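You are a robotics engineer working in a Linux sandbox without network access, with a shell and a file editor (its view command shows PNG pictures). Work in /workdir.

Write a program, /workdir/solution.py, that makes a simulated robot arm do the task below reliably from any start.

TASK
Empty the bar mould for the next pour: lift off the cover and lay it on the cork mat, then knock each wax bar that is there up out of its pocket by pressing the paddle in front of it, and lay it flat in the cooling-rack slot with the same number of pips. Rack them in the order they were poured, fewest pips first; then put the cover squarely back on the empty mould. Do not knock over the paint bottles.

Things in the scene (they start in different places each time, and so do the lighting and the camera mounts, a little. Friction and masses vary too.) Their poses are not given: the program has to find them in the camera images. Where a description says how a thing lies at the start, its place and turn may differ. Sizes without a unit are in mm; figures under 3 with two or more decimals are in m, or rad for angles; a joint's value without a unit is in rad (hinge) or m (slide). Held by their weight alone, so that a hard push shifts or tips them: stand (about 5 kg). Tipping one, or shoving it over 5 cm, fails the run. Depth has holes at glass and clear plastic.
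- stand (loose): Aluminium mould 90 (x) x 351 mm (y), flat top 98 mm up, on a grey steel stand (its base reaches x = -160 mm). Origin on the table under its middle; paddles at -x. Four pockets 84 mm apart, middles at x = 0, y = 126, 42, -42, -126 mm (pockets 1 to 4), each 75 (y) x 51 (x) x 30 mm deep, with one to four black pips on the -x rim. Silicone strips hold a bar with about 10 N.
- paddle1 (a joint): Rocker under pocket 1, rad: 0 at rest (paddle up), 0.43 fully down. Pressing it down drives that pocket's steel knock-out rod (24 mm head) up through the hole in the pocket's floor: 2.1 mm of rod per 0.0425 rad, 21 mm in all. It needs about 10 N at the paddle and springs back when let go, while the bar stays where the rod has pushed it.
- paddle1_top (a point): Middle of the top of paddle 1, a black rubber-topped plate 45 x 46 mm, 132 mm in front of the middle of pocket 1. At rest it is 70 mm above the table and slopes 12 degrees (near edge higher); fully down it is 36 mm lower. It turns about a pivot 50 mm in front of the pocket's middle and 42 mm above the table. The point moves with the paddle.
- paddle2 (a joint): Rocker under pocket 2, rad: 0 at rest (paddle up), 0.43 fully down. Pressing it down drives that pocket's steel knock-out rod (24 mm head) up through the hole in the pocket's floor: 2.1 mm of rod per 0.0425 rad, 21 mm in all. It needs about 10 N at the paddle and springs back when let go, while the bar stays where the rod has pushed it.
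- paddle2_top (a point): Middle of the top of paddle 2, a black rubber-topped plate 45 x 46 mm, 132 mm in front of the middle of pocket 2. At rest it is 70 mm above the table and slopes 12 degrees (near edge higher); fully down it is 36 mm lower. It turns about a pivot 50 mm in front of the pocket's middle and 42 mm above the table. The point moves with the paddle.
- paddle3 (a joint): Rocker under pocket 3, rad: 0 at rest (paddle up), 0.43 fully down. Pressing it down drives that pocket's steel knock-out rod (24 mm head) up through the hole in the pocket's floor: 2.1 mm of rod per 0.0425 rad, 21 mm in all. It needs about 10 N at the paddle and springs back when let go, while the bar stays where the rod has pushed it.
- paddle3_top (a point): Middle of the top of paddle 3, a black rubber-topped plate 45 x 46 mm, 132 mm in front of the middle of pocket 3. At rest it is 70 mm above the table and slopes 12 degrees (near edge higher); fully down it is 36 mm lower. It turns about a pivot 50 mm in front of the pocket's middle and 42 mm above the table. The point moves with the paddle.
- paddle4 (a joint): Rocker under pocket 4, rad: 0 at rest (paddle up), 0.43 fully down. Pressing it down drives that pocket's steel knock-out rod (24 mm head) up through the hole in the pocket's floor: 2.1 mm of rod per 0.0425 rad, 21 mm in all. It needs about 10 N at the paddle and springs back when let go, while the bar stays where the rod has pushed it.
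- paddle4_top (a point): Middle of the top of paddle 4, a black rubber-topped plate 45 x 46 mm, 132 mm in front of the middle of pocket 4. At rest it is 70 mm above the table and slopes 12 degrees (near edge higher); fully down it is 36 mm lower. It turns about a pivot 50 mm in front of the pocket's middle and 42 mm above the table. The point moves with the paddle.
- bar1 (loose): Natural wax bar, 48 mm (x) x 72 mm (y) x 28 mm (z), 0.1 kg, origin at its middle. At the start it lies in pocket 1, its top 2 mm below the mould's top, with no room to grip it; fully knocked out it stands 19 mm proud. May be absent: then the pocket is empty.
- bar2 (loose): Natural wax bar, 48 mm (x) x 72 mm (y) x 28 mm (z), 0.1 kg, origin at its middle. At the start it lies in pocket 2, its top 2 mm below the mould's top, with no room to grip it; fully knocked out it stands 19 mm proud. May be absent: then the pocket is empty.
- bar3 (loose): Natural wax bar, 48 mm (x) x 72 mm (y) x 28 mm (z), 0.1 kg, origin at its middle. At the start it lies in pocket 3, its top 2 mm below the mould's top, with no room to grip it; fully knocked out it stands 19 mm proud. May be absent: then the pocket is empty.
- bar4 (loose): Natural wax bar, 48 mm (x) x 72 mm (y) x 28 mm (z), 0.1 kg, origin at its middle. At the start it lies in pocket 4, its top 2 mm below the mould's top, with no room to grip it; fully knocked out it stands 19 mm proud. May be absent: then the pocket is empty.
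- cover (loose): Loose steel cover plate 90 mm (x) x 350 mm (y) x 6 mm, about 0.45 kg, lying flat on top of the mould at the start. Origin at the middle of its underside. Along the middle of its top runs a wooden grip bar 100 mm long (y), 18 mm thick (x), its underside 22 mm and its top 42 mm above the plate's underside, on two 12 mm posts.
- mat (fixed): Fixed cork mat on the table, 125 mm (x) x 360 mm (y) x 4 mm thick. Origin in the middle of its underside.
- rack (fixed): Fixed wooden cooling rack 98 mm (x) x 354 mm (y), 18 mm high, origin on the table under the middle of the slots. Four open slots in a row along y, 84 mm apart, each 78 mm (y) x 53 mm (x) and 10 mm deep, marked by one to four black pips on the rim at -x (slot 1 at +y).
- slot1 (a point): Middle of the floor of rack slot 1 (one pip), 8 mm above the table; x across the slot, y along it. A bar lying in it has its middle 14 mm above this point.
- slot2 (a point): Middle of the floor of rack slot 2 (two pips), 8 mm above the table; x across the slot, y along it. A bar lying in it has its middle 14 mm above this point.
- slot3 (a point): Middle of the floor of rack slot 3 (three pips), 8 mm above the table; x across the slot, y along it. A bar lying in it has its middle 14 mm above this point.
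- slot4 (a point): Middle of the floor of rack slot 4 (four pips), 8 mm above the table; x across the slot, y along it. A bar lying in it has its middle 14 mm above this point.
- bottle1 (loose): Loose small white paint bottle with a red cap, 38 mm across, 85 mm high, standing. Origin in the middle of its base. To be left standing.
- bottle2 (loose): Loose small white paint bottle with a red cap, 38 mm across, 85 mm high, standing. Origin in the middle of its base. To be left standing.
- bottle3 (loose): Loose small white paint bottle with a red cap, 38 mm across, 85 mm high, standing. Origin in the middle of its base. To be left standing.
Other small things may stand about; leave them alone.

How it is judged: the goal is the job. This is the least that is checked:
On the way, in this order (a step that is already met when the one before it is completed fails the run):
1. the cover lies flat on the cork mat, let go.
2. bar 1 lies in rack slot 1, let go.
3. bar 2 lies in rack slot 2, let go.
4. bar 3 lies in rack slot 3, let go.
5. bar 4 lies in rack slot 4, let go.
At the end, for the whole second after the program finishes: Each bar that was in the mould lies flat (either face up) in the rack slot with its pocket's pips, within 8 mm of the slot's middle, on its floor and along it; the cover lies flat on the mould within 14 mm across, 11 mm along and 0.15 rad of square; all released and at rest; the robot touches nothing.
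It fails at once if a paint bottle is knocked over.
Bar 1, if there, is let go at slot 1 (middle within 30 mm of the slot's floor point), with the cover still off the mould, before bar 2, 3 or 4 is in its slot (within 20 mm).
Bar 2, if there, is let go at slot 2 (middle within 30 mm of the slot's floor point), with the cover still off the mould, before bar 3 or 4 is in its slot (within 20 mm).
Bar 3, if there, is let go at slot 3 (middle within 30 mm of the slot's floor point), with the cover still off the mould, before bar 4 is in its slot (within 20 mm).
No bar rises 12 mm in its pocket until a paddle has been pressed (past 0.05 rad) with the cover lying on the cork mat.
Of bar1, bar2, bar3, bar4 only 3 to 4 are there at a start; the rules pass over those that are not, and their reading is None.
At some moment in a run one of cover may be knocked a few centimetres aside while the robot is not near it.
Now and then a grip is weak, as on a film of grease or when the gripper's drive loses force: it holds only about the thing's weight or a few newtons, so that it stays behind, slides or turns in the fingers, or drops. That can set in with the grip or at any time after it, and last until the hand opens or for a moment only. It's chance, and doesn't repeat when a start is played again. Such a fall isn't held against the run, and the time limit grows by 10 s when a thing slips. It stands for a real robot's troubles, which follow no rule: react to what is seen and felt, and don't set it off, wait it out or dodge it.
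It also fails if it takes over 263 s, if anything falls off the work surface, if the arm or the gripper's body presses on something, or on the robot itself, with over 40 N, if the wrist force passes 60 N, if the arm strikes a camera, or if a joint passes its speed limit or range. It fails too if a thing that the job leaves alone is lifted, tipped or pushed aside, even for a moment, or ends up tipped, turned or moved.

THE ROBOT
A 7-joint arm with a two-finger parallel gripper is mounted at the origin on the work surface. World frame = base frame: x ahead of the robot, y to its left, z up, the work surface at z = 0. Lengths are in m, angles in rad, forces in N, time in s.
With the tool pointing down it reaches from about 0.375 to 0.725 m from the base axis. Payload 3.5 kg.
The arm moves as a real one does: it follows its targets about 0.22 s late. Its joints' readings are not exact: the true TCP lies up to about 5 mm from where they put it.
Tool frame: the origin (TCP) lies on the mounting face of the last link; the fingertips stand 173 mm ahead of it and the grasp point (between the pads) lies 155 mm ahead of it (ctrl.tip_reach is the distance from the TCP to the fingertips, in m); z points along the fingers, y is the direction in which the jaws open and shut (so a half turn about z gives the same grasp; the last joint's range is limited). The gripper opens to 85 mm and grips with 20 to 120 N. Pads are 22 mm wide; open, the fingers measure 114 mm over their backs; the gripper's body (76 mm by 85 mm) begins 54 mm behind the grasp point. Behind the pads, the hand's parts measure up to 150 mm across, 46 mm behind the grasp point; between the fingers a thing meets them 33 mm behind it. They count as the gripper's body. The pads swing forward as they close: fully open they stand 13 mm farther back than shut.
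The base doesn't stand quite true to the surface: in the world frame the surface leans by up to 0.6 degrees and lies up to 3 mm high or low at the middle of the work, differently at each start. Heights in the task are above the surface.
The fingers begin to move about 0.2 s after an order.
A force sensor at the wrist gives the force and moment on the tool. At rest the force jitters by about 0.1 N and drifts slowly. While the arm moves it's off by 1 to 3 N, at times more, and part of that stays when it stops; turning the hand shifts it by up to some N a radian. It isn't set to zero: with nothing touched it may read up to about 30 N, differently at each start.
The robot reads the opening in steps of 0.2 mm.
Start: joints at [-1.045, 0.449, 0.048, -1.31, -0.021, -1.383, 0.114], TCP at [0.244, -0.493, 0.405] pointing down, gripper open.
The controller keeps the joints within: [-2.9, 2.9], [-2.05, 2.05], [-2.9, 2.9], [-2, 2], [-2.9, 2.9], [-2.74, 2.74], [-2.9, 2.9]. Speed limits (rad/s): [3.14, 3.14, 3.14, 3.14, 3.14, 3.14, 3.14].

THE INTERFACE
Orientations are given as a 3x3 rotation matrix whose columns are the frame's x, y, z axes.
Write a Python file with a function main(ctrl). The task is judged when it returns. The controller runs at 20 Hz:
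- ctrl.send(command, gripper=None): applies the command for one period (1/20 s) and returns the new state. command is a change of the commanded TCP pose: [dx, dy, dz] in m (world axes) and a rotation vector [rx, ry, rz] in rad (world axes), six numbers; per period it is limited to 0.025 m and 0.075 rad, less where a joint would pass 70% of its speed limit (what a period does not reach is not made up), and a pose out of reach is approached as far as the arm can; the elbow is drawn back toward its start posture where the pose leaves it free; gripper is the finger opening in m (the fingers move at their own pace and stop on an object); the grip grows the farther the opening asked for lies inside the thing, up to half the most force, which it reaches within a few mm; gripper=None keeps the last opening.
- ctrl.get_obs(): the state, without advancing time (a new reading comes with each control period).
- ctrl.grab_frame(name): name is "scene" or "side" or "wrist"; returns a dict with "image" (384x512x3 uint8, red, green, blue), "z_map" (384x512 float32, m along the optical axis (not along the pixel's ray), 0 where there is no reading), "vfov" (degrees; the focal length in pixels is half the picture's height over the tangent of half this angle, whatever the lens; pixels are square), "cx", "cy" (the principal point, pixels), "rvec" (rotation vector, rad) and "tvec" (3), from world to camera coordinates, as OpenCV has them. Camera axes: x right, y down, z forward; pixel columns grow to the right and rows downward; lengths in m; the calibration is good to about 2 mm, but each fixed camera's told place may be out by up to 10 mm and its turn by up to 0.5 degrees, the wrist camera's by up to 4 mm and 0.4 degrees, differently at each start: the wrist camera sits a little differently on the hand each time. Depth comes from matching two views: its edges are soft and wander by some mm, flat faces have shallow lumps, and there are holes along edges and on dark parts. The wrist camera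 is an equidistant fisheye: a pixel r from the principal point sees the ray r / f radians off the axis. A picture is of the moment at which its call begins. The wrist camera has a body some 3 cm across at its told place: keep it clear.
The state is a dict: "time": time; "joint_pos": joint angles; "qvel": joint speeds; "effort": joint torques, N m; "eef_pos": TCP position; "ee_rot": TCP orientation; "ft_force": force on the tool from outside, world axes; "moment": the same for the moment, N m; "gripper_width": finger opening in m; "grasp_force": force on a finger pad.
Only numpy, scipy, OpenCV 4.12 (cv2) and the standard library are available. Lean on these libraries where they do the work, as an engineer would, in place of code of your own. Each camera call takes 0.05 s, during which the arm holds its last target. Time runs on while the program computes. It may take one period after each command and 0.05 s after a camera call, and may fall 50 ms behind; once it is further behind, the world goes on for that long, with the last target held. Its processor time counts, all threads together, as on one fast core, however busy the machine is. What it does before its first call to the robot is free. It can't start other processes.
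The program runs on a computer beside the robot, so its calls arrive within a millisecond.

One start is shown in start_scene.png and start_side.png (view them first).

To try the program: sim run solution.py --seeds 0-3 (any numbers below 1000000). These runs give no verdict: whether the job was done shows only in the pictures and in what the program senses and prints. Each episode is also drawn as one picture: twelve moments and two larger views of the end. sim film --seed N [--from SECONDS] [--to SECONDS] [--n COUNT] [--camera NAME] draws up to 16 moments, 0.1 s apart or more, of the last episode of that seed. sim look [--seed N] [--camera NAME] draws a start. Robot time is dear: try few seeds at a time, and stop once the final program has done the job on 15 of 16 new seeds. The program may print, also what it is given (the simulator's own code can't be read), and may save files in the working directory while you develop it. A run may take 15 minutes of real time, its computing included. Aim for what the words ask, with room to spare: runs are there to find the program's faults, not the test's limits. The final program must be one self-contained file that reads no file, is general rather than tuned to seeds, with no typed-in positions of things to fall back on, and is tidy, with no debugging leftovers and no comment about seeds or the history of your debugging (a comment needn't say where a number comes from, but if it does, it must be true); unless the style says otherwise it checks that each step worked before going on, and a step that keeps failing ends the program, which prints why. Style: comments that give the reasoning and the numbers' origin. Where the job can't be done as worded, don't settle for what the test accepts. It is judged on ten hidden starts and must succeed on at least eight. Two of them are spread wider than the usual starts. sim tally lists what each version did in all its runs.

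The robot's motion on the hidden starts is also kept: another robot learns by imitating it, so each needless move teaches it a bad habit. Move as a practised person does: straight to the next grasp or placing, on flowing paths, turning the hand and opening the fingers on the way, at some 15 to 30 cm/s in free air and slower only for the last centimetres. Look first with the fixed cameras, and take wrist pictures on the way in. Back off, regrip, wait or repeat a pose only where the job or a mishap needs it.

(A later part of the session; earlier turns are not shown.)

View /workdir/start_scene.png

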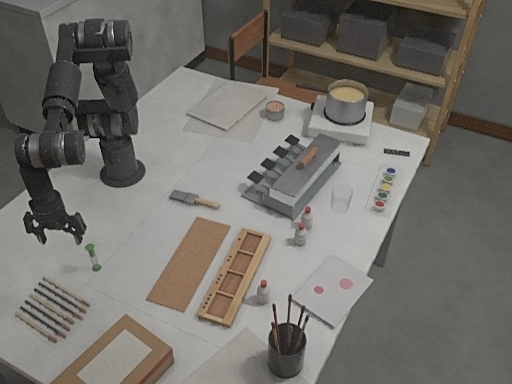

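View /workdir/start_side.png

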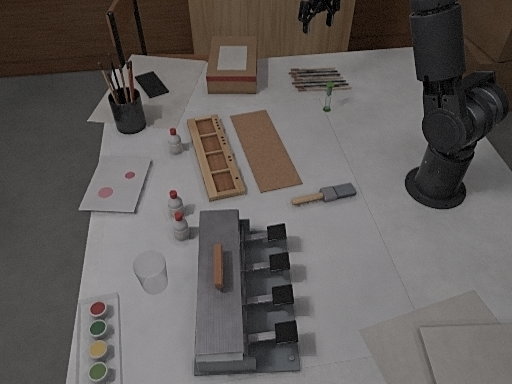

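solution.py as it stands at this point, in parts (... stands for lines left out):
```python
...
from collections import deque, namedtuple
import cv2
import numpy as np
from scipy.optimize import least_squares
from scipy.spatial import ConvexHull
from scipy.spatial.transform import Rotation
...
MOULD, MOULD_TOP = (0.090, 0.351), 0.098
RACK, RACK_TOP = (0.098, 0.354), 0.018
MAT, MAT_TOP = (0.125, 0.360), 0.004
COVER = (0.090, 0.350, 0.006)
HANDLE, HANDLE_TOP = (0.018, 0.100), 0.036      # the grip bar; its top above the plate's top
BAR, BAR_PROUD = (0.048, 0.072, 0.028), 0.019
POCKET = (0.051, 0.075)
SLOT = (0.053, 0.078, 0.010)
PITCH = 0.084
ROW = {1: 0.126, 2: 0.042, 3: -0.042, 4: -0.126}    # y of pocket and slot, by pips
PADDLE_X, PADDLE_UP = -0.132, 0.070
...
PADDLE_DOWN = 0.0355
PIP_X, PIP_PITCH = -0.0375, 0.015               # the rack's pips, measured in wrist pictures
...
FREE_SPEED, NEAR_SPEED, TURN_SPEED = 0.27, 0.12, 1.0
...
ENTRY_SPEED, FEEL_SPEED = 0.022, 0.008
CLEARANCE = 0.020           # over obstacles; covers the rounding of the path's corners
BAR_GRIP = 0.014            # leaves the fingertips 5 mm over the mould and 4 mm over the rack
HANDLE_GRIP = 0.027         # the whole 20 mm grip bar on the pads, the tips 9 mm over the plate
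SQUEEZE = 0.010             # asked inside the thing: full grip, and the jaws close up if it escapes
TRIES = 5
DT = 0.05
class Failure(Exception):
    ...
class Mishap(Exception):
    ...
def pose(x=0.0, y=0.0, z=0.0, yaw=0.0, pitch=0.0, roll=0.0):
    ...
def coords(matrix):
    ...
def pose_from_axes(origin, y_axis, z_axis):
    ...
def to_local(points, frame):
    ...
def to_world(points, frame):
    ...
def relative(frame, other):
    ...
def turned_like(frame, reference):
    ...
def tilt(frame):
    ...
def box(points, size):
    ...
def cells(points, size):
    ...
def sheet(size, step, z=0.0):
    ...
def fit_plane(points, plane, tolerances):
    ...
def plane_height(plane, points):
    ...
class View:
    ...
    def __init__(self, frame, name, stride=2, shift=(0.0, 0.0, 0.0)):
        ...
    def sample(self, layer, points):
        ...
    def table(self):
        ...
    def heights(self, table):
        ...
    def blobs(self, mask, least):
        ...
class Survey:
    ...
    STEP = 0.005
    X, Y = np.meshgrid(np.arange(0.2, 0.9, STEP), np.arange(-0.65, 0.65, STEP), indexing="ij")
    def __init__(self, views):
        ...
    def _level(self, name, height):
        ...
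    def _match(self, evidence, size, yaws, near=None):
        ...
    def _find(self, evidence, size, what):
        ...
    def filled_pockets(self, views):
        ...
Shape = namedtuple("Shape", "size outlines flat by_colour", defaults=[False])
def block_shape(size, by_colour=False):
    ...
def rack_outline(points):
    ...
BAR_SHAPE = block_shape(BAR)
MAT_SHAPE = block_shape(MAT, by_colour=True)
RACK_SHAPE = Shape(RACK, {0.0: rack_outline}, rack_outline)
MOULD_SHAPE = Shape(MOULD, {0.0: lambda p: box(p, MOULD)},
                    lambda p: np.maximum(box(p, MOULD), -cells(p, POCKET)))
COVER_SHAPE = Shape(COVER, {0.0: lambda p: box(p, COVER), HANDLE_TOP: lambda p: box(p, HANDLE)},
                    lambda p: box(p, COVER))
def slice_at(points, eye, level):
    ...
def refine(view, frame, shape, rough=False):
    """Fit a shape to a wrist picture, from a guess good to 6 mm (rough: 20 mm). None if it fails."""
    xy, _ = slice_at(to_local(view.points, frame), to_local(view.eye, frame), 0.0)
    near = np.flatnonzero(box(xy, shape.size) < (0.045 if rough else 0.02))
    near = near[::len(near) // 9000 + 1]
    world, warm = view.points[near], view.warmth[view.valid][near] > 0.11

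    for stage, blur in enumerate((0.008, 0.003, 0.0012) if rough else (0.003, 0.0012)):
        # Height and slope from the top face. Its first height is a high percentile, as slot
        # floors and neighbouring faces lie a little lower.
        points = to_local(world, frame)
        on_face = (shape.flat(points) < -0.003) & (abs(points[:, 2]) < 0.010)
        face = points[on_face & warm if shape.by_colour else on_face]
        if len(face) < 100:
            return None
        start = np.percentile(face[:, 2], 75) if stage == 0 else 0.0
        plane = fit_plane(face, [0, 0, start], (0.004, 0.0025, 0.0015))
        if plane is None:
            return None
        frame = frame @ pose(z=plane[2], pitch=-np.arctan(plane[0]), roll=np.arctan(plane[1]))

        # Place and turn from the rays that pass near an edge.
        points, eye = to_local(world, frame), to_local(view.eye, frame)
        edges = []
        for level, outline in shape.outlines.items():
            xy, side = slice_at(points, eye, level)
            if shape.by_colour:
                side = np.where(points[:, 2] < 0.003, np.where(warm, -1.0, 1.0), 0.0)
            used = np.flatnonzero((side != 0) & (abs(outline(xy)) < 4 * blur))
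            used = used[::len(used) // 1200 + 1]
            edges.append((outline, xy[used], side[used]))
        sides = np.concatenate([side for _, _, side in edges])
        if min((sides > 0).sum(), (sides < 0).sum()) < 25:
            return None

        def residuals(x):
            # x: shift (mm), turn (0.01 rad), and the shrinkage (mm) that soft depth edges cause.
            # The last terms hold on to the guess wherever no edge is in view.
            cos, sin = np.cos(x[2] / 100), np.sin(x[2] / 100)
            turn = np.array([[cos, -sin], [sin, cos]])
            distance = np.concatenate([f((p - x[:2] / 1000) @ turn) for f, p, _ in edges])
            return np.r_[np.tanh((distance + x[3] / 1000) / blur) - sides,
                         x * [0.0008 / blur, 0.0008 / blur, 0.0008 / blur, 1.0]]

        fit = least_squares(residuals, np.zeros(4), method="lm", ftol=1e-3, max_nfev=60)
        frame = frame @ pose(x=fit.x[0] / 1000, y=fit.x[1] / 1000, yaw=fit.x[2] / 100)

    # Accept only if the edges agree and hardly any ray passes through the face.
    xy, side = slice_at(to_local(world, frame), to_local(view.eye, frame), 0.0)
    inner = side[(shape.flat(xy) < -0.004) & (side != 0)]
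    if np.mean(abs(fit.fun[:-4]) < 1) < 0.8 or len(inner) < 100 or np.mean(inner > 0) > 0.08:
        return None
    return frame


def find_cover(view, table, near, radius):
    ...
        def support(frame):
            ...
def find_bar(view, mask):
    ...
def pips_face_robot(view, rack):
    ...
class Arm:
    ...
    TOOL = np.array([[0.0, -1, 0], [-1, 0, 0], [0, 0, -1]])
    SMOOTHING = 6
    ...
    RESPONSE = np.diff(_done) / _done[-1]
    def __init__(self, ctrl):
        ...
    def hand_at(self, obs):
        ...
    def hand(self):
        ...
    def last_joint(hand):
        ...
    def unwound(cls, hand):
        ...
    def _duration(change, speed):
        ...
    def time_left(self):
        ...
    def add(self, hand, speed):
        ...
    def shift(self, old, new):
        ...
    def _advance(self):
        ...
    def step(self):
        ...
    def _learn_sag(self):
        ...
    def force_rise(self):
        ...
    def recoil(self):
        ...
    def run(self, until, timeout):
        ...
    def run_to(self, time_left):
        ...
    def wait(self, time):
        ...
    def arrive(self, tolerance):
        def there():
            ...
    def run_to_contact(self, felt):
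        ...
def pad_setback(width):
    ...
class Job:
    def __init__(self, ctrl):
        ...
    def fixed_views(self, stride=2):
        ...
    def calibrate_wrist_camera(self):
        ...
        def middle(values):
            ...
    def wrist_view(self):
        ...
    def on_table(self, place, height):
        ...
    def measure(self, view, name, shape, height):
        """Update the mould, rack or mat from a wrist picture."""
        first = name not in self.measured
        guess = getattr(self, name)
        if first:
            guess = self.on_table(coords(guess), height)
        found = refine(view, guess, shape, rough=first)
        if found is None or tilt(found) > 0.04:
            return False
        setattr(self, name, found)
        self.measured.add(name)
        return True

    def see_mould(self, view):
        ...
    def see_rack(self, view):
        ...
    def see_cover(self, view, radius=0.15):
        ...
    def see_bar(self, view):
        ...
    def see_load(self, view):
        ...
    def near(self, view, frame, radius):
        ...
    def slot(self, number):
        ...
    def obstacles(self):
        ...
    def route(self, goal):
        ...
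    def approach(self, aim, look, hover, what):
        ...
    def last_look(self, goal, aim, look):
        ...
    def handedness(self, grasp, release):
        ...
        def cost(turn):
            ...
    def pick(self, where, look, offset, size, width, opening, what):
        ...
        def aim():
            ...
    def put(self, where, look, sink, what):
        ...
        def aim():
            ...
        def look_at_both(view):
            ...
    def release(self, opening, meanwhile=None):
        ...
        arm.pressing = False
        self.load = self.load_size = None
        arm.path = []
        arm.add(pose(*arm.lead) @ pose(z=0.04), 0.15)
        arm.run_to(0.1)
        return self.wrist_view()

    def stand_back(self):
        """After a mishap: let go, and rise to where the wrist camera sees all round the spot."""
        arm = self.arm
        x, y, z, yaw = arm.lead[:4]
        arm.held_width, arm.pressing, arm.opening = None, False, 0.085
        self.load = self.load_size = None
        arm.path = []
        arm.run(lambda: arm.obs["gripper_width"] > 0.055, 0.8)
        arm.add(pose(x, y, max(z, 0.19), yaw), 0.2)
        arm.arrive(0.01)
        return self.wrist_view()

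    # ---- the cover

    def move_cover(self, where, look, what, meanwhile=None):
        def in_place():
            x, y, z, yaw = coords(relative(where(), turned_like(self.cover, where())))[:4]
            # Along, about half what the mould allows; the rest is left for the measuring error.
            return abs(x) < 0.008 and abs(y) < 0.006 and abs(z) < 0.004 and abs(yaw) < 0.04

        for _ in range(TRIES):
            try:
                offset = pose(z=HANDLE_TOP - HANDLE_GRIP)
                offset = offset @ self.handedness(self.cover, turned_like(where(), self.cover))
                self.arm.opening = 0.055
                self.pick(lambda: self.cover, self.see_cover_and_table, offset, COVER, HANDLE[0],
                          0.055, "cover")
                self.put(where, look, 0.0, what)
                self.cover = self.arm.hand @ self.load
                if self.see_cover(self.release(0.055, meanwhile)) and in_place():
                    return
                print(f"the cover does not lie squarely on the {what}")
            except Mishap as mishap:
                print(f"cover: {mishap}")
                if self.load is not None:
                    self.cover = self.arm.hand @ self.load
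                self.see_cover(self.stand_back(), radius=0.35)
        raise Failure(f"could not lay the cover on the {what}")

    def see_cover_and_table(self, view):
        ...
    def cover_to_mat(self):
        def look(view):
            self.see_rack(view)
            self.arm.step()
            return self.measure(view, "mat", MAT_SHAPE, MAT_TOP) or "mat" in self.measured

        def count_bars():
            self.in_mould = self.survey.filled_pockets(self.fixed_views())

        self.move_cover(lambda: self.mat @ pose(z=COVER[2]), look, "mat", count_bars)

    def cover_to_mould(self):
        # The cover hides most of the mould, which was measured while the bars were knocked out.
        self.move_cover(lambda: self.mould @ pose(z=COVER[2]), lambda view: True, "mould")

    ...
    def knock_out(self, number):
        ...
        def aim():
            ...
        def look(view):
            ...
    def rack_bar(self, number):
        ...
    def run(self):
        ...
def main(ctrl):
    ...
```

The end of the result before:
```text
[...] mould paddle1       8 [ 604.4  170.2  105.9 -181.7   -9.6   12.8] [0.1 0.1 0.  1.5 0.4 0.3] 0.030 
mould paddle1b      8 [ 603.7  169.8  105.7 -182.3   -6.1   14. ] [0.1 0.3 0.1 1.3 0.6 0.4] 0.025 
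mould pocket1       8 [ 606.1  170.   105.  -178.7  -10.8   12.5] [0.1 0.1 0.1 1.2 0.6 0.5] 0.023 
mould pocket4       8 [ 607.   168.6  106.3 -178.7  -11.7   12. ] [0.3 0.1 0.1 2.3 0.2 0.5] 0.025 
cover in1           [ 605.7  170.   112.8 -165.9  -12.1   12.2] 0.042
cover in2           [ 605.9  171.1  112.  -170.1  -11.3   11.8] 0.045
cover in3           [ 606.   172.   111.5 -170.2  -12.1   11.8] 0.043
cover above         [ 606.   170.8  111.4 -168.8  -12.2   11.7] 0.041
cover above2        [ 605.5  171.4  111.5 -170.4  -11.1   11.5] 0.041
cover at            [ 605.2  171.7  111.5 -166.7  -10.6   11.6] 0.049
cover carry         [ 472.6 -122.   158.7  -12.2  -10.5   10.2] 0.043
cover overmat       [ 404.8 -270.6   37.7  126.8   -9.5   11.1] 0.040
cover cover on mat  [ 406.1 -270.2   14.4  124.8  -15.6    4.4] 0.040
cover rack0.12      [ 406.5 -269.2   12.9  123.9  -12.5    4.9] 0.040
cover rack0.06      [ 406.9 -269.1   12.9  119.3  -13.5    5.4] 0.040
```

```bash
cd /workdir; python3 - <<'E'
s=open('solution.py').read()
s=s.replace('''        # Place and turn from the rays that pass near an edge.
''','''        if rough and stage == 1:
            # Thin features across the length, such as the rack's dividers, need a search along it.
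            xy, side = slice_at(to_local(world[::2], frame), to_local(view.eye, frame), 0.0)
            slide = max(np.arange(-0.021, 0.022, 0.003), key=lambda dy: np.mean(
                side * np.tanh(shape.outlines[0.0](xy - [0, dy]) / blur)) - 0.3 * abs(dy))
            frame = frame @ pose(y=slide)

        # Place and turn from the rays that pass near an edge.
''')
s=s.replace('''        found = refine(view, guess, shape, rough=first)
        if found is None or''','''        found = None if first else refine(view, guess, shape)
        if found is None:
            found = refine(view, guess, shape, rough=True)
        if found is None or''')
open('solution.py','w').write(s)
E
OMP_NUM_THREADS=1 OPENBLAS_NUM_THREADS=1 python3 t1.py | grep -E "^(rack|mat|mould)"
cat > dev_tail.py <<'E'

import pickle as _pk, traceback as _tb, os as _os, time as _time
_main=main
class _Ctrl:
    def __init__(s,c):s.c=c;s.tip_reach=c.tip_reach;s.log=[];s.pics=[];s.ev=[];s.job=None
    def get_obs(s):return s.c.get_obs()
    def send(s,cmd,g=None):
        g=_inject(s,g)
        o=s.c.send(cmd,g);a=s.job.arm if s.job else None
        s.log.append((o,np.array(cmd),g,None if a is None else (a.targets[0].copy(),a.sag.copy())));return o
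    def grab_frame(s,n):
        o=s.c.get_obs();f=s.c.grab_frame(n);s.pics.append((n,f,o));return f
def _inject(s,g):return g
def _wrap(name):
    f=getattr(Job,name)
    def g(self,*a,**k):
        c=self.ctrl;c.job=self;t=self.arm.obs['time']
        arg=[x for x in a if isinstance(x,(str,int))]
        c.ev.append('%.2f > %s %s'%(t,name,arg)) if not name.startswith(('see','measure')) else None
        r=f(self,*a,**k)
        if name.startswith(('see','measure')):
            v={'see_cover':'cover','see_bar':'bar','see_load':'load'}.get(name) or a[1]
            c.ev.append('%.2f   %s pic%d %s %s %s hand %s'%(t,name,len(c.pics)-1,v,r,(coords(getattr(self,v))*1000).round(1),(a[0].hand[:3,3]*1000).round()) if getattr(self,v) is not None else 'none')
        return r
    setattr(Job,name,g)
for _n in('measure','see_cover','see_bar','see_load','pick','put','release','knock_out','stand_back','rack_bar','move_cover'):_wrap(_n)
_print=print
def main(ctrl):
    global print
    np.set_printoptions(suppress=True,linewidth=200)
    c=_Ctrl(ctrl)
    def print(*a):
        m='%.2f !! %s'%(ctrl.get_obs()['time'],' '.join(map(str,a)));c.ev.append(m);_print(m)
    try:_main(c)
    except BaseException as e:
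        _print(_tb.format_exc())
    finally:
        tag='%s_%d'%(_time.strftime('%H%M%S'),_os.getpid())
        j=c.job
        _print('log',tag,'camerr',(j.camera_error*1000).round(1) if j else '', 'racked',j.racked if j else '')
        open('runs/%s.txt'%tag,'w').write('\n'.join(c.ev)+'\n')
        _pk.dump((c.log,c.pics),open('runs/%s.pkl'%tag,'wb'))
E
mkdir -p runs; cat solution.py dev_tail.py > dev.py; time sim run dev.py --seeds 0-1
```

```text
rack carry         8 [568.3 257.2  24.1 -29.1  16.1   5.7] [0.2 0.  0.3 2.3 6.5 0.9] 0.028 None
rack carry2        8 [567.5 257.8  23.2 -36.8   4.1   6.8] [0.1 0.  0.  1.2 0.2 0.3] 0.032 True
rack carry3        8 [566.7 257.7  23.  -38.6   2.6   6.6] [0.1 0.1 0.  1.  0.4 0.2] 0.031 True
rack overmat       8 [565.7 256.7  22.3 -41.3   1.3   6.4] [0.1 0.  0.  0.6 0.6 0.3] 0.032 True
rack cover on mat  8 [566.8 258.1  23.  -38.4   3.7   7.8] [0.1 0.  0.  0.7 0.6 0.2] 0.024 True
rack rack0.12      8 [568.7 257.3  22.  -39.5   2.8   6.4] [0.1 0.1 0.  1.8 0.7 0.2] 0.029 True
rack rack0.06      8 [568.5 257.5  21.6 -40.2   2.7   6.5] [0.1 0.1 0.  2.3 0.4 0.2] 0.024 True
mat carry         8 [406.4 269.6   9.6 -55.3   3.7   6.3] [0.4 0.1 0.  2.9 1.  0.3] 0.017 
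mat carry2        0 0.004 
mat overmat       5 [403.3 261.3   8.8 -59.2   3.4   6.7] [0.5 8.8 0.  0.9 0.9 0.3] 0.025 
mat cover on mat  8 [404.  269.    9.5 -58.2   2.4   7.3] [0.1 0.1 0.  0.5 0.5 0.3] 0.023 
mould paddle1       8 [ 618.4 -151.4  102.2  157.1    0.8    3.5] [0.2 0.2 0.  1.1 0.5 0.1] 0.022 
mould paddle1b      8 [ 617.9 -152.2  101.7  155.2    1.2    3.3] [0.3 0.2 0.1 0.7 1.2 0.5] 0.020 
mould pocket1       8 [ 620.7 -149.7  101.4  156.9    1.9    3.2] [0.2 0.2 0.  1.3 0.5 0.3] 0.026 
mould pocket4       8 [ 621.3 -151.2  102.2  155.8    2.3    1.7] [0.2 0.2 0.  1.9 0.5 0.4] 0.025 
rack carry         7 [ 559.2 -266.    23.6   73.3   -5.7    6.6] [0.2 0.1 0.3 2.7 8.8 0.7] 0.028 None
rack carry2        8 [ 558.2 -266.5   24.2   77.2   -9.     6. ] [0.1 0.  0.  1.2 1.1 0.2] 0.029 None
rack carry3        8 [ 557.7 -267.    24.5   75.7  -11.7    5.2] [0.1 0.1 0.  0.6 0.1 0.1] 0.037 True
rack overmat       8 [ 556.4 -267.5   24.5   72.5   -9.7    5.8] [0.1 0.1 0.  1.3 0.6 0.4] 0.028 True
rack cover on mat  7 [ 558.1 -266.8   24.6   74.4  -12.2    5.4] [0.1 0.1 0.  2.1 0.3 0.2] 0.035 True
rack rack0.12      8 [ 558.7 -266.5   23.    74.6  -12.6    5.5] [0.1 0.1 0.  1.2 0.4 0.1] 0.024 True
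rack rack0.06      8 [ 558.1 -266.5   23.    76.   -12.3    6. ] [0.1 0.1 0.  1.8 0.5 0.2] 0.028 True
mat carry         8 [ 413.1 -271.7    7.8  118.1  -21.7    5. ] [0.1 0.1 0.1 2.  2.2 0.3] 0.021 
mat carry2        0 0.005 
mat overmat       7 [ 411.7 -273.3   10.8  120.5   23.9    5.8] [ 1.2  7.2  1.5  1.2 28.9  1.2] 0.022 
mat cover on mat  8 [ 412.3 -275.     8.7  117.1  -13.2    4.6] [0.2 1.5 0.  0.6 1.  0.5] 0.027 
mould paddle1       8 [ 604.4  170.2  105.9 -181.7   -9.6   12.8] [0.1 0.1 0.  1.5 0.4 0.3] 0.022 
mould paddle1b      8 [ 603.7  169.8  105.7 -182.3   -6.1   14. ] [0.1 0.3 0.1 1.3 0.6 0.4] 0.021 
mould pocket1       8 [ 606.1  170.   105.  -178.7  -10.8   12.4] [0.1 0.1 0.1 1.2 0.6 0.5] 0.023 
mould pocket4       8 [ 607.   168.6  106.3 -178.7  -11.7   12. ] [0.3 0.1 0.1 2.3 0.2 0.5] 0.022 
seed 0: stopped at 51.66 s: the program stopped with an error, or used up its computing time (51.66 s, 0.21 s of it while the program computed)
  peaks (forces smoothed over 0.04 s; joint_speed as a share of its limit): {'wrist_N': 14.46, 'joint_speed': 0.31}
  printed:
    Traceback (most recent call last):
      File "/workdir/dev.py", line 1089, in main
        _pk.dump((c.log,c.pics),open('runs/%s.pkl'%tag,'wb'))
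        ~~~~~~~~^^^^^^^^^^^^^^^^^^^^^^^^^^^^^^^^^^^^^^^^^^^^^
    OSError: [Errno 27] File too large
    43.06 !! touched 10 mm too high over the rack; lifting to aim again
    51.66 !! done: the bars are racked and the cover is back on the mould
    log 072015_6702 camerr [-1.6  1.2 -1. ] racked [1, 2, 3, 4]
seed 1: stopped at 42.46 s: the program stopped with an error, or used up its computing time (42.46 s, 0.31 s of it while the program computed)
  peaks (forces smoothed over 0.04 s; joint_speed as a share of its limit): {'wrist_N': 14.12, 'joint_speed': 0.29}
  printed:
    Traceback (most recent call last):
      File "/workdir/dev.py", line 1089, in main
        _pk.dump((c.log,c.pics),open('runs/%s.pkl'%tag,'wb'))
        ~~~~~~~~^^^^^^^^^^^^^^^^^^^^^^^^^^^^^^^^^^^^^^^^^^^^^
    OSError: [Errno 27] File too large
    42.46 !! done: the bars are racked and the cover is back on the mould
    log 071937_6703 camerr [-0.8 -2.8 -0.7] racked [1, 2, 4]
seed 0 drawn, picture: /workdir/pics/film_16_0.png
seed 1 drawn, picture: /workdir/pics/film_16_1.png
2 run

real	3m8.431s
user	0m0.066s
sys	0m0.014s
```

```bash
cd /workdir; ls -la runs; cat runs/072015*.txt; grep '>' runs/071937*.txt
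```

View /workdir/pics/film_16_0.png

```text
total 131100
drwxr-xr-x 2 agent agent     4096 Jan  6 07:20 .
drwxr-xr-x 5 agent agent     4096 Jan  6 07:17 ..
-rw-r--r-- 1 agent agent 67108864 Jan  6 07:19 071937_6703.pkl
-rw-r--r-- 1 agent agent     6058 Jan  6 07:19 071937_6703.txt
-rw-r--r-- 1 agent agent 67108864 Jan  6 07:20 072015_6702.pkl
-rw-r--r-- 1 agent agent     8423 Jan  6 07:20 072015_6702.txt
0.00 > move_cover ['mat']
0.00 > pick ['cover']
2.61   see_cover pic4 cover True [ 604.8  166.8  111.2 -171.6    0.2   11.8] hand [488. -41. 191.]
3.11   see_cover pic5 cover True [ 604.3  167.8  110.4 -168.2    1.9    8.5] hand [553.  71. 178.]
3.26   see_cover pic6 cover True [ 604.6  168.5  110.3 -166.     3.     8.3] hand [572. 106. 174.]
4.46 > put ['mat']
5.96   see_load pic7 load None [    0.1     0.     -8.5 -3139.4     2.8     0.8] hand [502. -65. 145.]
6.06   measure pic7 rack False [ 555.  -267.5   25.1   80.     0.     0. ] hand [502. -65. 145.]
6.11   measure pic7 mat True [ 411.2 -276.1    7.7  117.5   -4.3    5.7] hand [502. -65. 145.]
6.46   see_load pic8 load None [    0.2    -0.4    -8.4 -3140.8     2.6     0.3] hand [ 453. -183.  113.]
6.56   measure pic8 rack True [ 557.7 -271.8   21.3   76.2  -10.8    3.6] hand [ 453. -183.  113.]
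6.61   measure pic8 mat True [ 411.3 -277.1    8.4  116.6  -11.4    1.5] hand [ 453. -183.  113.]
6.76   see_load pic9 load None [    0.2    -0.3    -8.5 -3140.3     2.1     0.5] hand [ 427. -246.   71.]
6.86   measure pic9 rack True [ 557.4 -272.5   21.6   76.7    1.8    1.2] hand [ 427. -246.   71.]
6.91   measure pic9 mat True [ 412.  -277.4    8.9  117.9  -22.8    0.4] hand [ 427. -246.   71.]
7.56 > release []
8.01   see_cover pic12 cover True [ 411.1 -277.1   13.4  117.7    0.1    0.1] hand [ 410. -277.   23.]
8.01 > rack_bar [1]
8.01 > knock_out [1]
9.81   measure pic13 mould True [ 606.2  172.2  104.  -179.     2.5    6.3] hand [459.  76. 106.]
10.31   measure pic14 mould True [ 604.   165.2  103.8 -182.3    2.8    7.5] hand [483. 212. 104.]
11.71 > pick ['bar']
11.91   see_bar pic15 bar True [ 627.   293.2  122.7 -178.8  -99.7   11.5] hand [494. 313.  59.]
12.41   see_bar pic16 bar True [ 626.5  291.   121.7 -183.7   -5.1    7.7] hand [529. 308. 129.]
12.56   see_bar pic17 bar True [ 626.8  290.7  121.9 -189.6    0.5    7.7] hand [559. 303. 141.]
13.66 > put ['rack']
15.11   see_load pic18 load None [    0.      2.     17.2 -3130.      4.6    -2.3] hand [586.  66. 132.]
15.21   measure pic18 rack False [ 557.4 -272.5   21.6   76.7    1.8    1.2] hand [586.  66. 132.]
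15.61   see_load pic19 load None [    0.2     2.2    17.2 -3136.2     3.4     1.5] hand [564. -62. 120.]
15.71   measure pic19 rack False [ 557.4 -272.5   21.6   76.7    1.8    1.2] hand [564. -62. 120.]
16.01   see_load pic20 load None [    0.1     1.8    17.1 -3139.5     3.8    -0.2] hand [ 549. -134.   69.]
16.11   measure pic20 rack True [ 558.7 -270.6   22.9   75.5    1.2   -1. ] hand [ 549. -134.   69.]
16.26   see_load pic21 load None [   -0.1     2.     17.2 -3130.1     3.3    -0.1] hand [ 548. -143.   59.]
16.36   measure pic21 rack True [ 558.4 -271.1   23.    74.     1.1   -2.8] hand [ 548. -143.   59.]
17.46 > release []
17.91   see_bar pic22 bar True [ 548.2 -145.5   40.4   66.4    1.    -1. ] hand [ 547. -144.   23.]
17.91 > rack_bar [2]
17.91 > knock_out [2]
18.91   measure pic23 mould True [ 605.8  164.6  104.2 -183.2    0.5    5.9] hand [526.   1. 123.]
19.41   measure pic24 mould True [ 603.6  165.   104.1 -177.6    2.8    7.6] hand [501. 133. 125.]
20.81 > pick ['bar']
21.01   see_bar pic25 bar True [ 610.4  210.5  121.3 -147.8  -72.9   -8.1] hand [478. 230.  59.]
21.51   see_bar pic26 bar True [ 610.1  207.3  121.  -173.4   -6.2    7.1] hand [510. 230. 128.]
21.66   see_bar pic27 bar True [ 610.5  207.5  121.2 -172.2   -0.8    4.8] hand [539. 225. 140.]
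22.76 > put ['rack']
24.21   see_load pic28 load None [    0.      1.4    17.2 -3127.4     4.5    -0.4] hand [582. -18. 131.]
24.31   measure pic28 rack False [ 558.4 -271.1   23.    74.     1.1   -2.8] hand [582. -18. 131.]
24.71   see_load pic29 load None [   0.2    1.    17.2 3132.6    0.8   -0.2] hand [ 567. -145.  101.]
24.81   measure pic29 rack True [ 558.8 -270.6   22.5   77.7    1.2    1.2] hand [ 567. -145.  101.]
24.96   see_load pic30 load None [    0.1     1.1    17.2 -3139.8     4.1    -2.5] hand [ 556. -203.   78.]
25.06   measure pic30 rack True [ 559.1 -271.7   22.2   77.4    0.5    1.7] hand [ 556. -203.   78.]
26.16 > release []
26.61   see_bar pic31 bar True [ 555.9 -229.3   40.2   73.3    2.5   -1.4] hand [ 555. -228.   23.]
26.61 > rack_bar [3]
26.61 > knock_out [3]
27.56   measure pic32 mould True [ 604.8  162.5  104.5 -175.9    0.3    8.2] hand [525. -85. 108.]
28.06   measure pic33 mould True [ 603.6  165.3  104.2 -174.8    2.5    6.5] hand [494.  39. 124.]
29.51 > pick ['bar']
29.71   see_bar pic34 bar True [ 595.8  127.5  120.2 -157.8  -55.2   -2.8] hand [464. 146.  60.]
30.21   see_bar pic35 bar True [ 595.   124.2  120.1 -170.4   -5.1    6.6] hand [496. 147. 127.]
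30.36   see_bar pic36 bar True [ 595.4  124.2  120.3 -176.    -0.4    4.3] hand [526. 142. 139.]
31.46 > put ['rack']
32.86   see_load pic37 load None [   0.2    1.    17.  3141.5    5.2   -4.4] hand [581. -87. 125.]
32.96   measure pic37 rack True [ 558.7 -270.    23.    79.   -16.4    3.3] hand [581. -87. 125.]
33.36   see_load pic38 load None [    0.1     1.     16.9 -3129.8     3.8    -0.3] hand [ 568. -218.   94.]
33.46   measure pic38 rack True [ 559.1 -272.1   22.3   79.4    1.     1.4] hand [ 568. -218.   94.]
33.61   see_load pic39 load None [    0.1     1.     16.9 -3129.9     6.8     0.4] hand [ 560. -279.   78.]
33.71   measure pic39 rack True [ 558.7 -270.4   22.1   73.3    0.7    0.4] hand [ 560. -279.   78.]
34.86 > release []
35.31   see_bar pic40 bar True [ 561.8 -313.6   39.9   59.1   -2.9   -0.4] hand [ 561. -312.   23.]
35.31 > rack_bar [4]
35.31 > knock_out [4]
36.31   measure pic41 mould False [ 603.6  165.3  104.2 -174.8    2.5    6.5] hand [ 520. -154.   96.]
36.81   measure pic42 mould True [ 602.5  163.3  104.  -183.7    2.1    5.3] hand [482. -28. 121.]
38.26 > pick ['bar']
38.46   see_bar pic43 bar True [ 579.2   43.9  120.4 -165.3  -72.5   10.8] hand [448.  63.  59.]
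38.96   see_bar pic44 bar True [ 579.    41.   119.8 -170.8   -2.8    4.6] hand [480.  63. 127.]
39.11   see_bar pic45 bar True [ 579.1   40.5  120.  -191.7   -1.9    6. ] hand [510.  58. 139.]
40.21 > put ['rack']
41.61   see_load pic46 load None [    0.      1.1    17.  -3128.6     9.3    -2.9] hand [ 573. -172.  114.]
41.71   measure pic46 rack True [ 558.7 -271.2   22.3   76.9    0.     2.7] hand [ 573. -172.  114.]
42.11   see_load pic47 load None [    0.2     1.     17.  -3136.8    11.3    -0.8] hand [ 570. -305.   89.]
42.21   measure pic47 rack True [ 559.1 -271.    22.1   79.2   -0.7    0. ] hand [ 570. -305.   89.]
42.36   see_load pic48 load None [    0.3     1.3    16.9 -3129.      9.8    -1.3] hand [ 567. -368.   75.]
42.46   measure pic48 rack True [ 559.  -270.7   21.9   78.8    2.    -0.8] hand [ 567. -368.   75.]
43.06 !! touched 10 mm too high over the rack; lifting to aim again
43.06   see_load pic49 load None [    0.2     1.     16.9 -3123.      7.7    -2.4] hand [ 572. -394.   33.]
43.16   measure pic49 rack True [ 559.1 -270.7   21.8   78.8    1.8    0.1] hand [ 572. -394.   33.]
43.36   see_load pic50 load None [    0.3     1.     16.9 -3135.6     8.7    -2.4] hand [ 571. -393.   34.]
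43.46   measure pic50 rack True [ 559.2 -270.6   21.8   76.2    2.5    0.4] hand [ 571. -393.   34.]
43.61   see_load pic51 load None [    0.2     0.9    16.9 -3130.8     9.7    -3.8] hand [ 572. -394.   53.]
43.71   measure pic51 rack True [ 559.  -270.9   21.8   78.6    2.2   -0.2] hand [ 572. -394.   53.]
44.86 > release []
45.31   see_bar pic52 bar True [ 569.  -397.9   39.7   75.9   -2.5   -2.6] hand [ 568. -398.   24.]
45.31 > move_cover ['mould']
45.31 > pick ['cover']
45.56   see_cover pic53 cover True [ 428.9 -328.7   13.6  123.     0.2    0.4] hand [ 569. -397.   41.]
45.91   see_cover pic54 cover True [ 428.2 -328.9   13.5  124.1    1.    -0.1] hand [ 523. -368.   67.]
46.06   see_cover pic55 cover True [ 428.1 -330.1   13.5  124.6    1.3    0.1] hand [ 490. -353.   70.]
47.26 > put ['mould']
49.11   see_load pic56 load None [   0.1   -1.    -9.6 3141.1    2.3   -1.6] hand [522. -68. 142.]
49.61   see_load pic57 load None [    0.1    -0.9    -9.6 -3140.9     2.7    -1.2] hand [567.  59. 144.]
49.86   see_load pic58 load None [    0.2    -0.9    -9.6 -3139.6     2.8    -1.6] hand [587. 117. 145.]
50.66 > release []
51.11   see_cover pic59 cover True [ 603.   163.5  110.5 -181.7    2.3    7. ] hand [602. 162. 121.]
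51.66 !! done: the bars are racked and the cover is back on the mould
0.00 > move_cover ['mat']
0.00 > pick ['cover']
3.66 > put ['mat']
6.76 > release []
7.21 > rack_bar [1]
7.21 > knock_out [1]
9.91 > pick ['bar']
11.86 > put ['rack']
15.16 > release []
15.61 > rack_bar [2]
15.61 > knock_out [2]
19.01 > pick ['bar']
20.96 > put ['rack']
24.31 > release []
24.76 > rack_bar [4]
24.76 > knock_out [4]
28.46 > pick ['bar']
30.41 > put ['rack']
34.31 > release []
34.76 > move_cover ['mould']
34.76 > pick ['cover']
38.46 > put ['mould']
41.46 > release []
```

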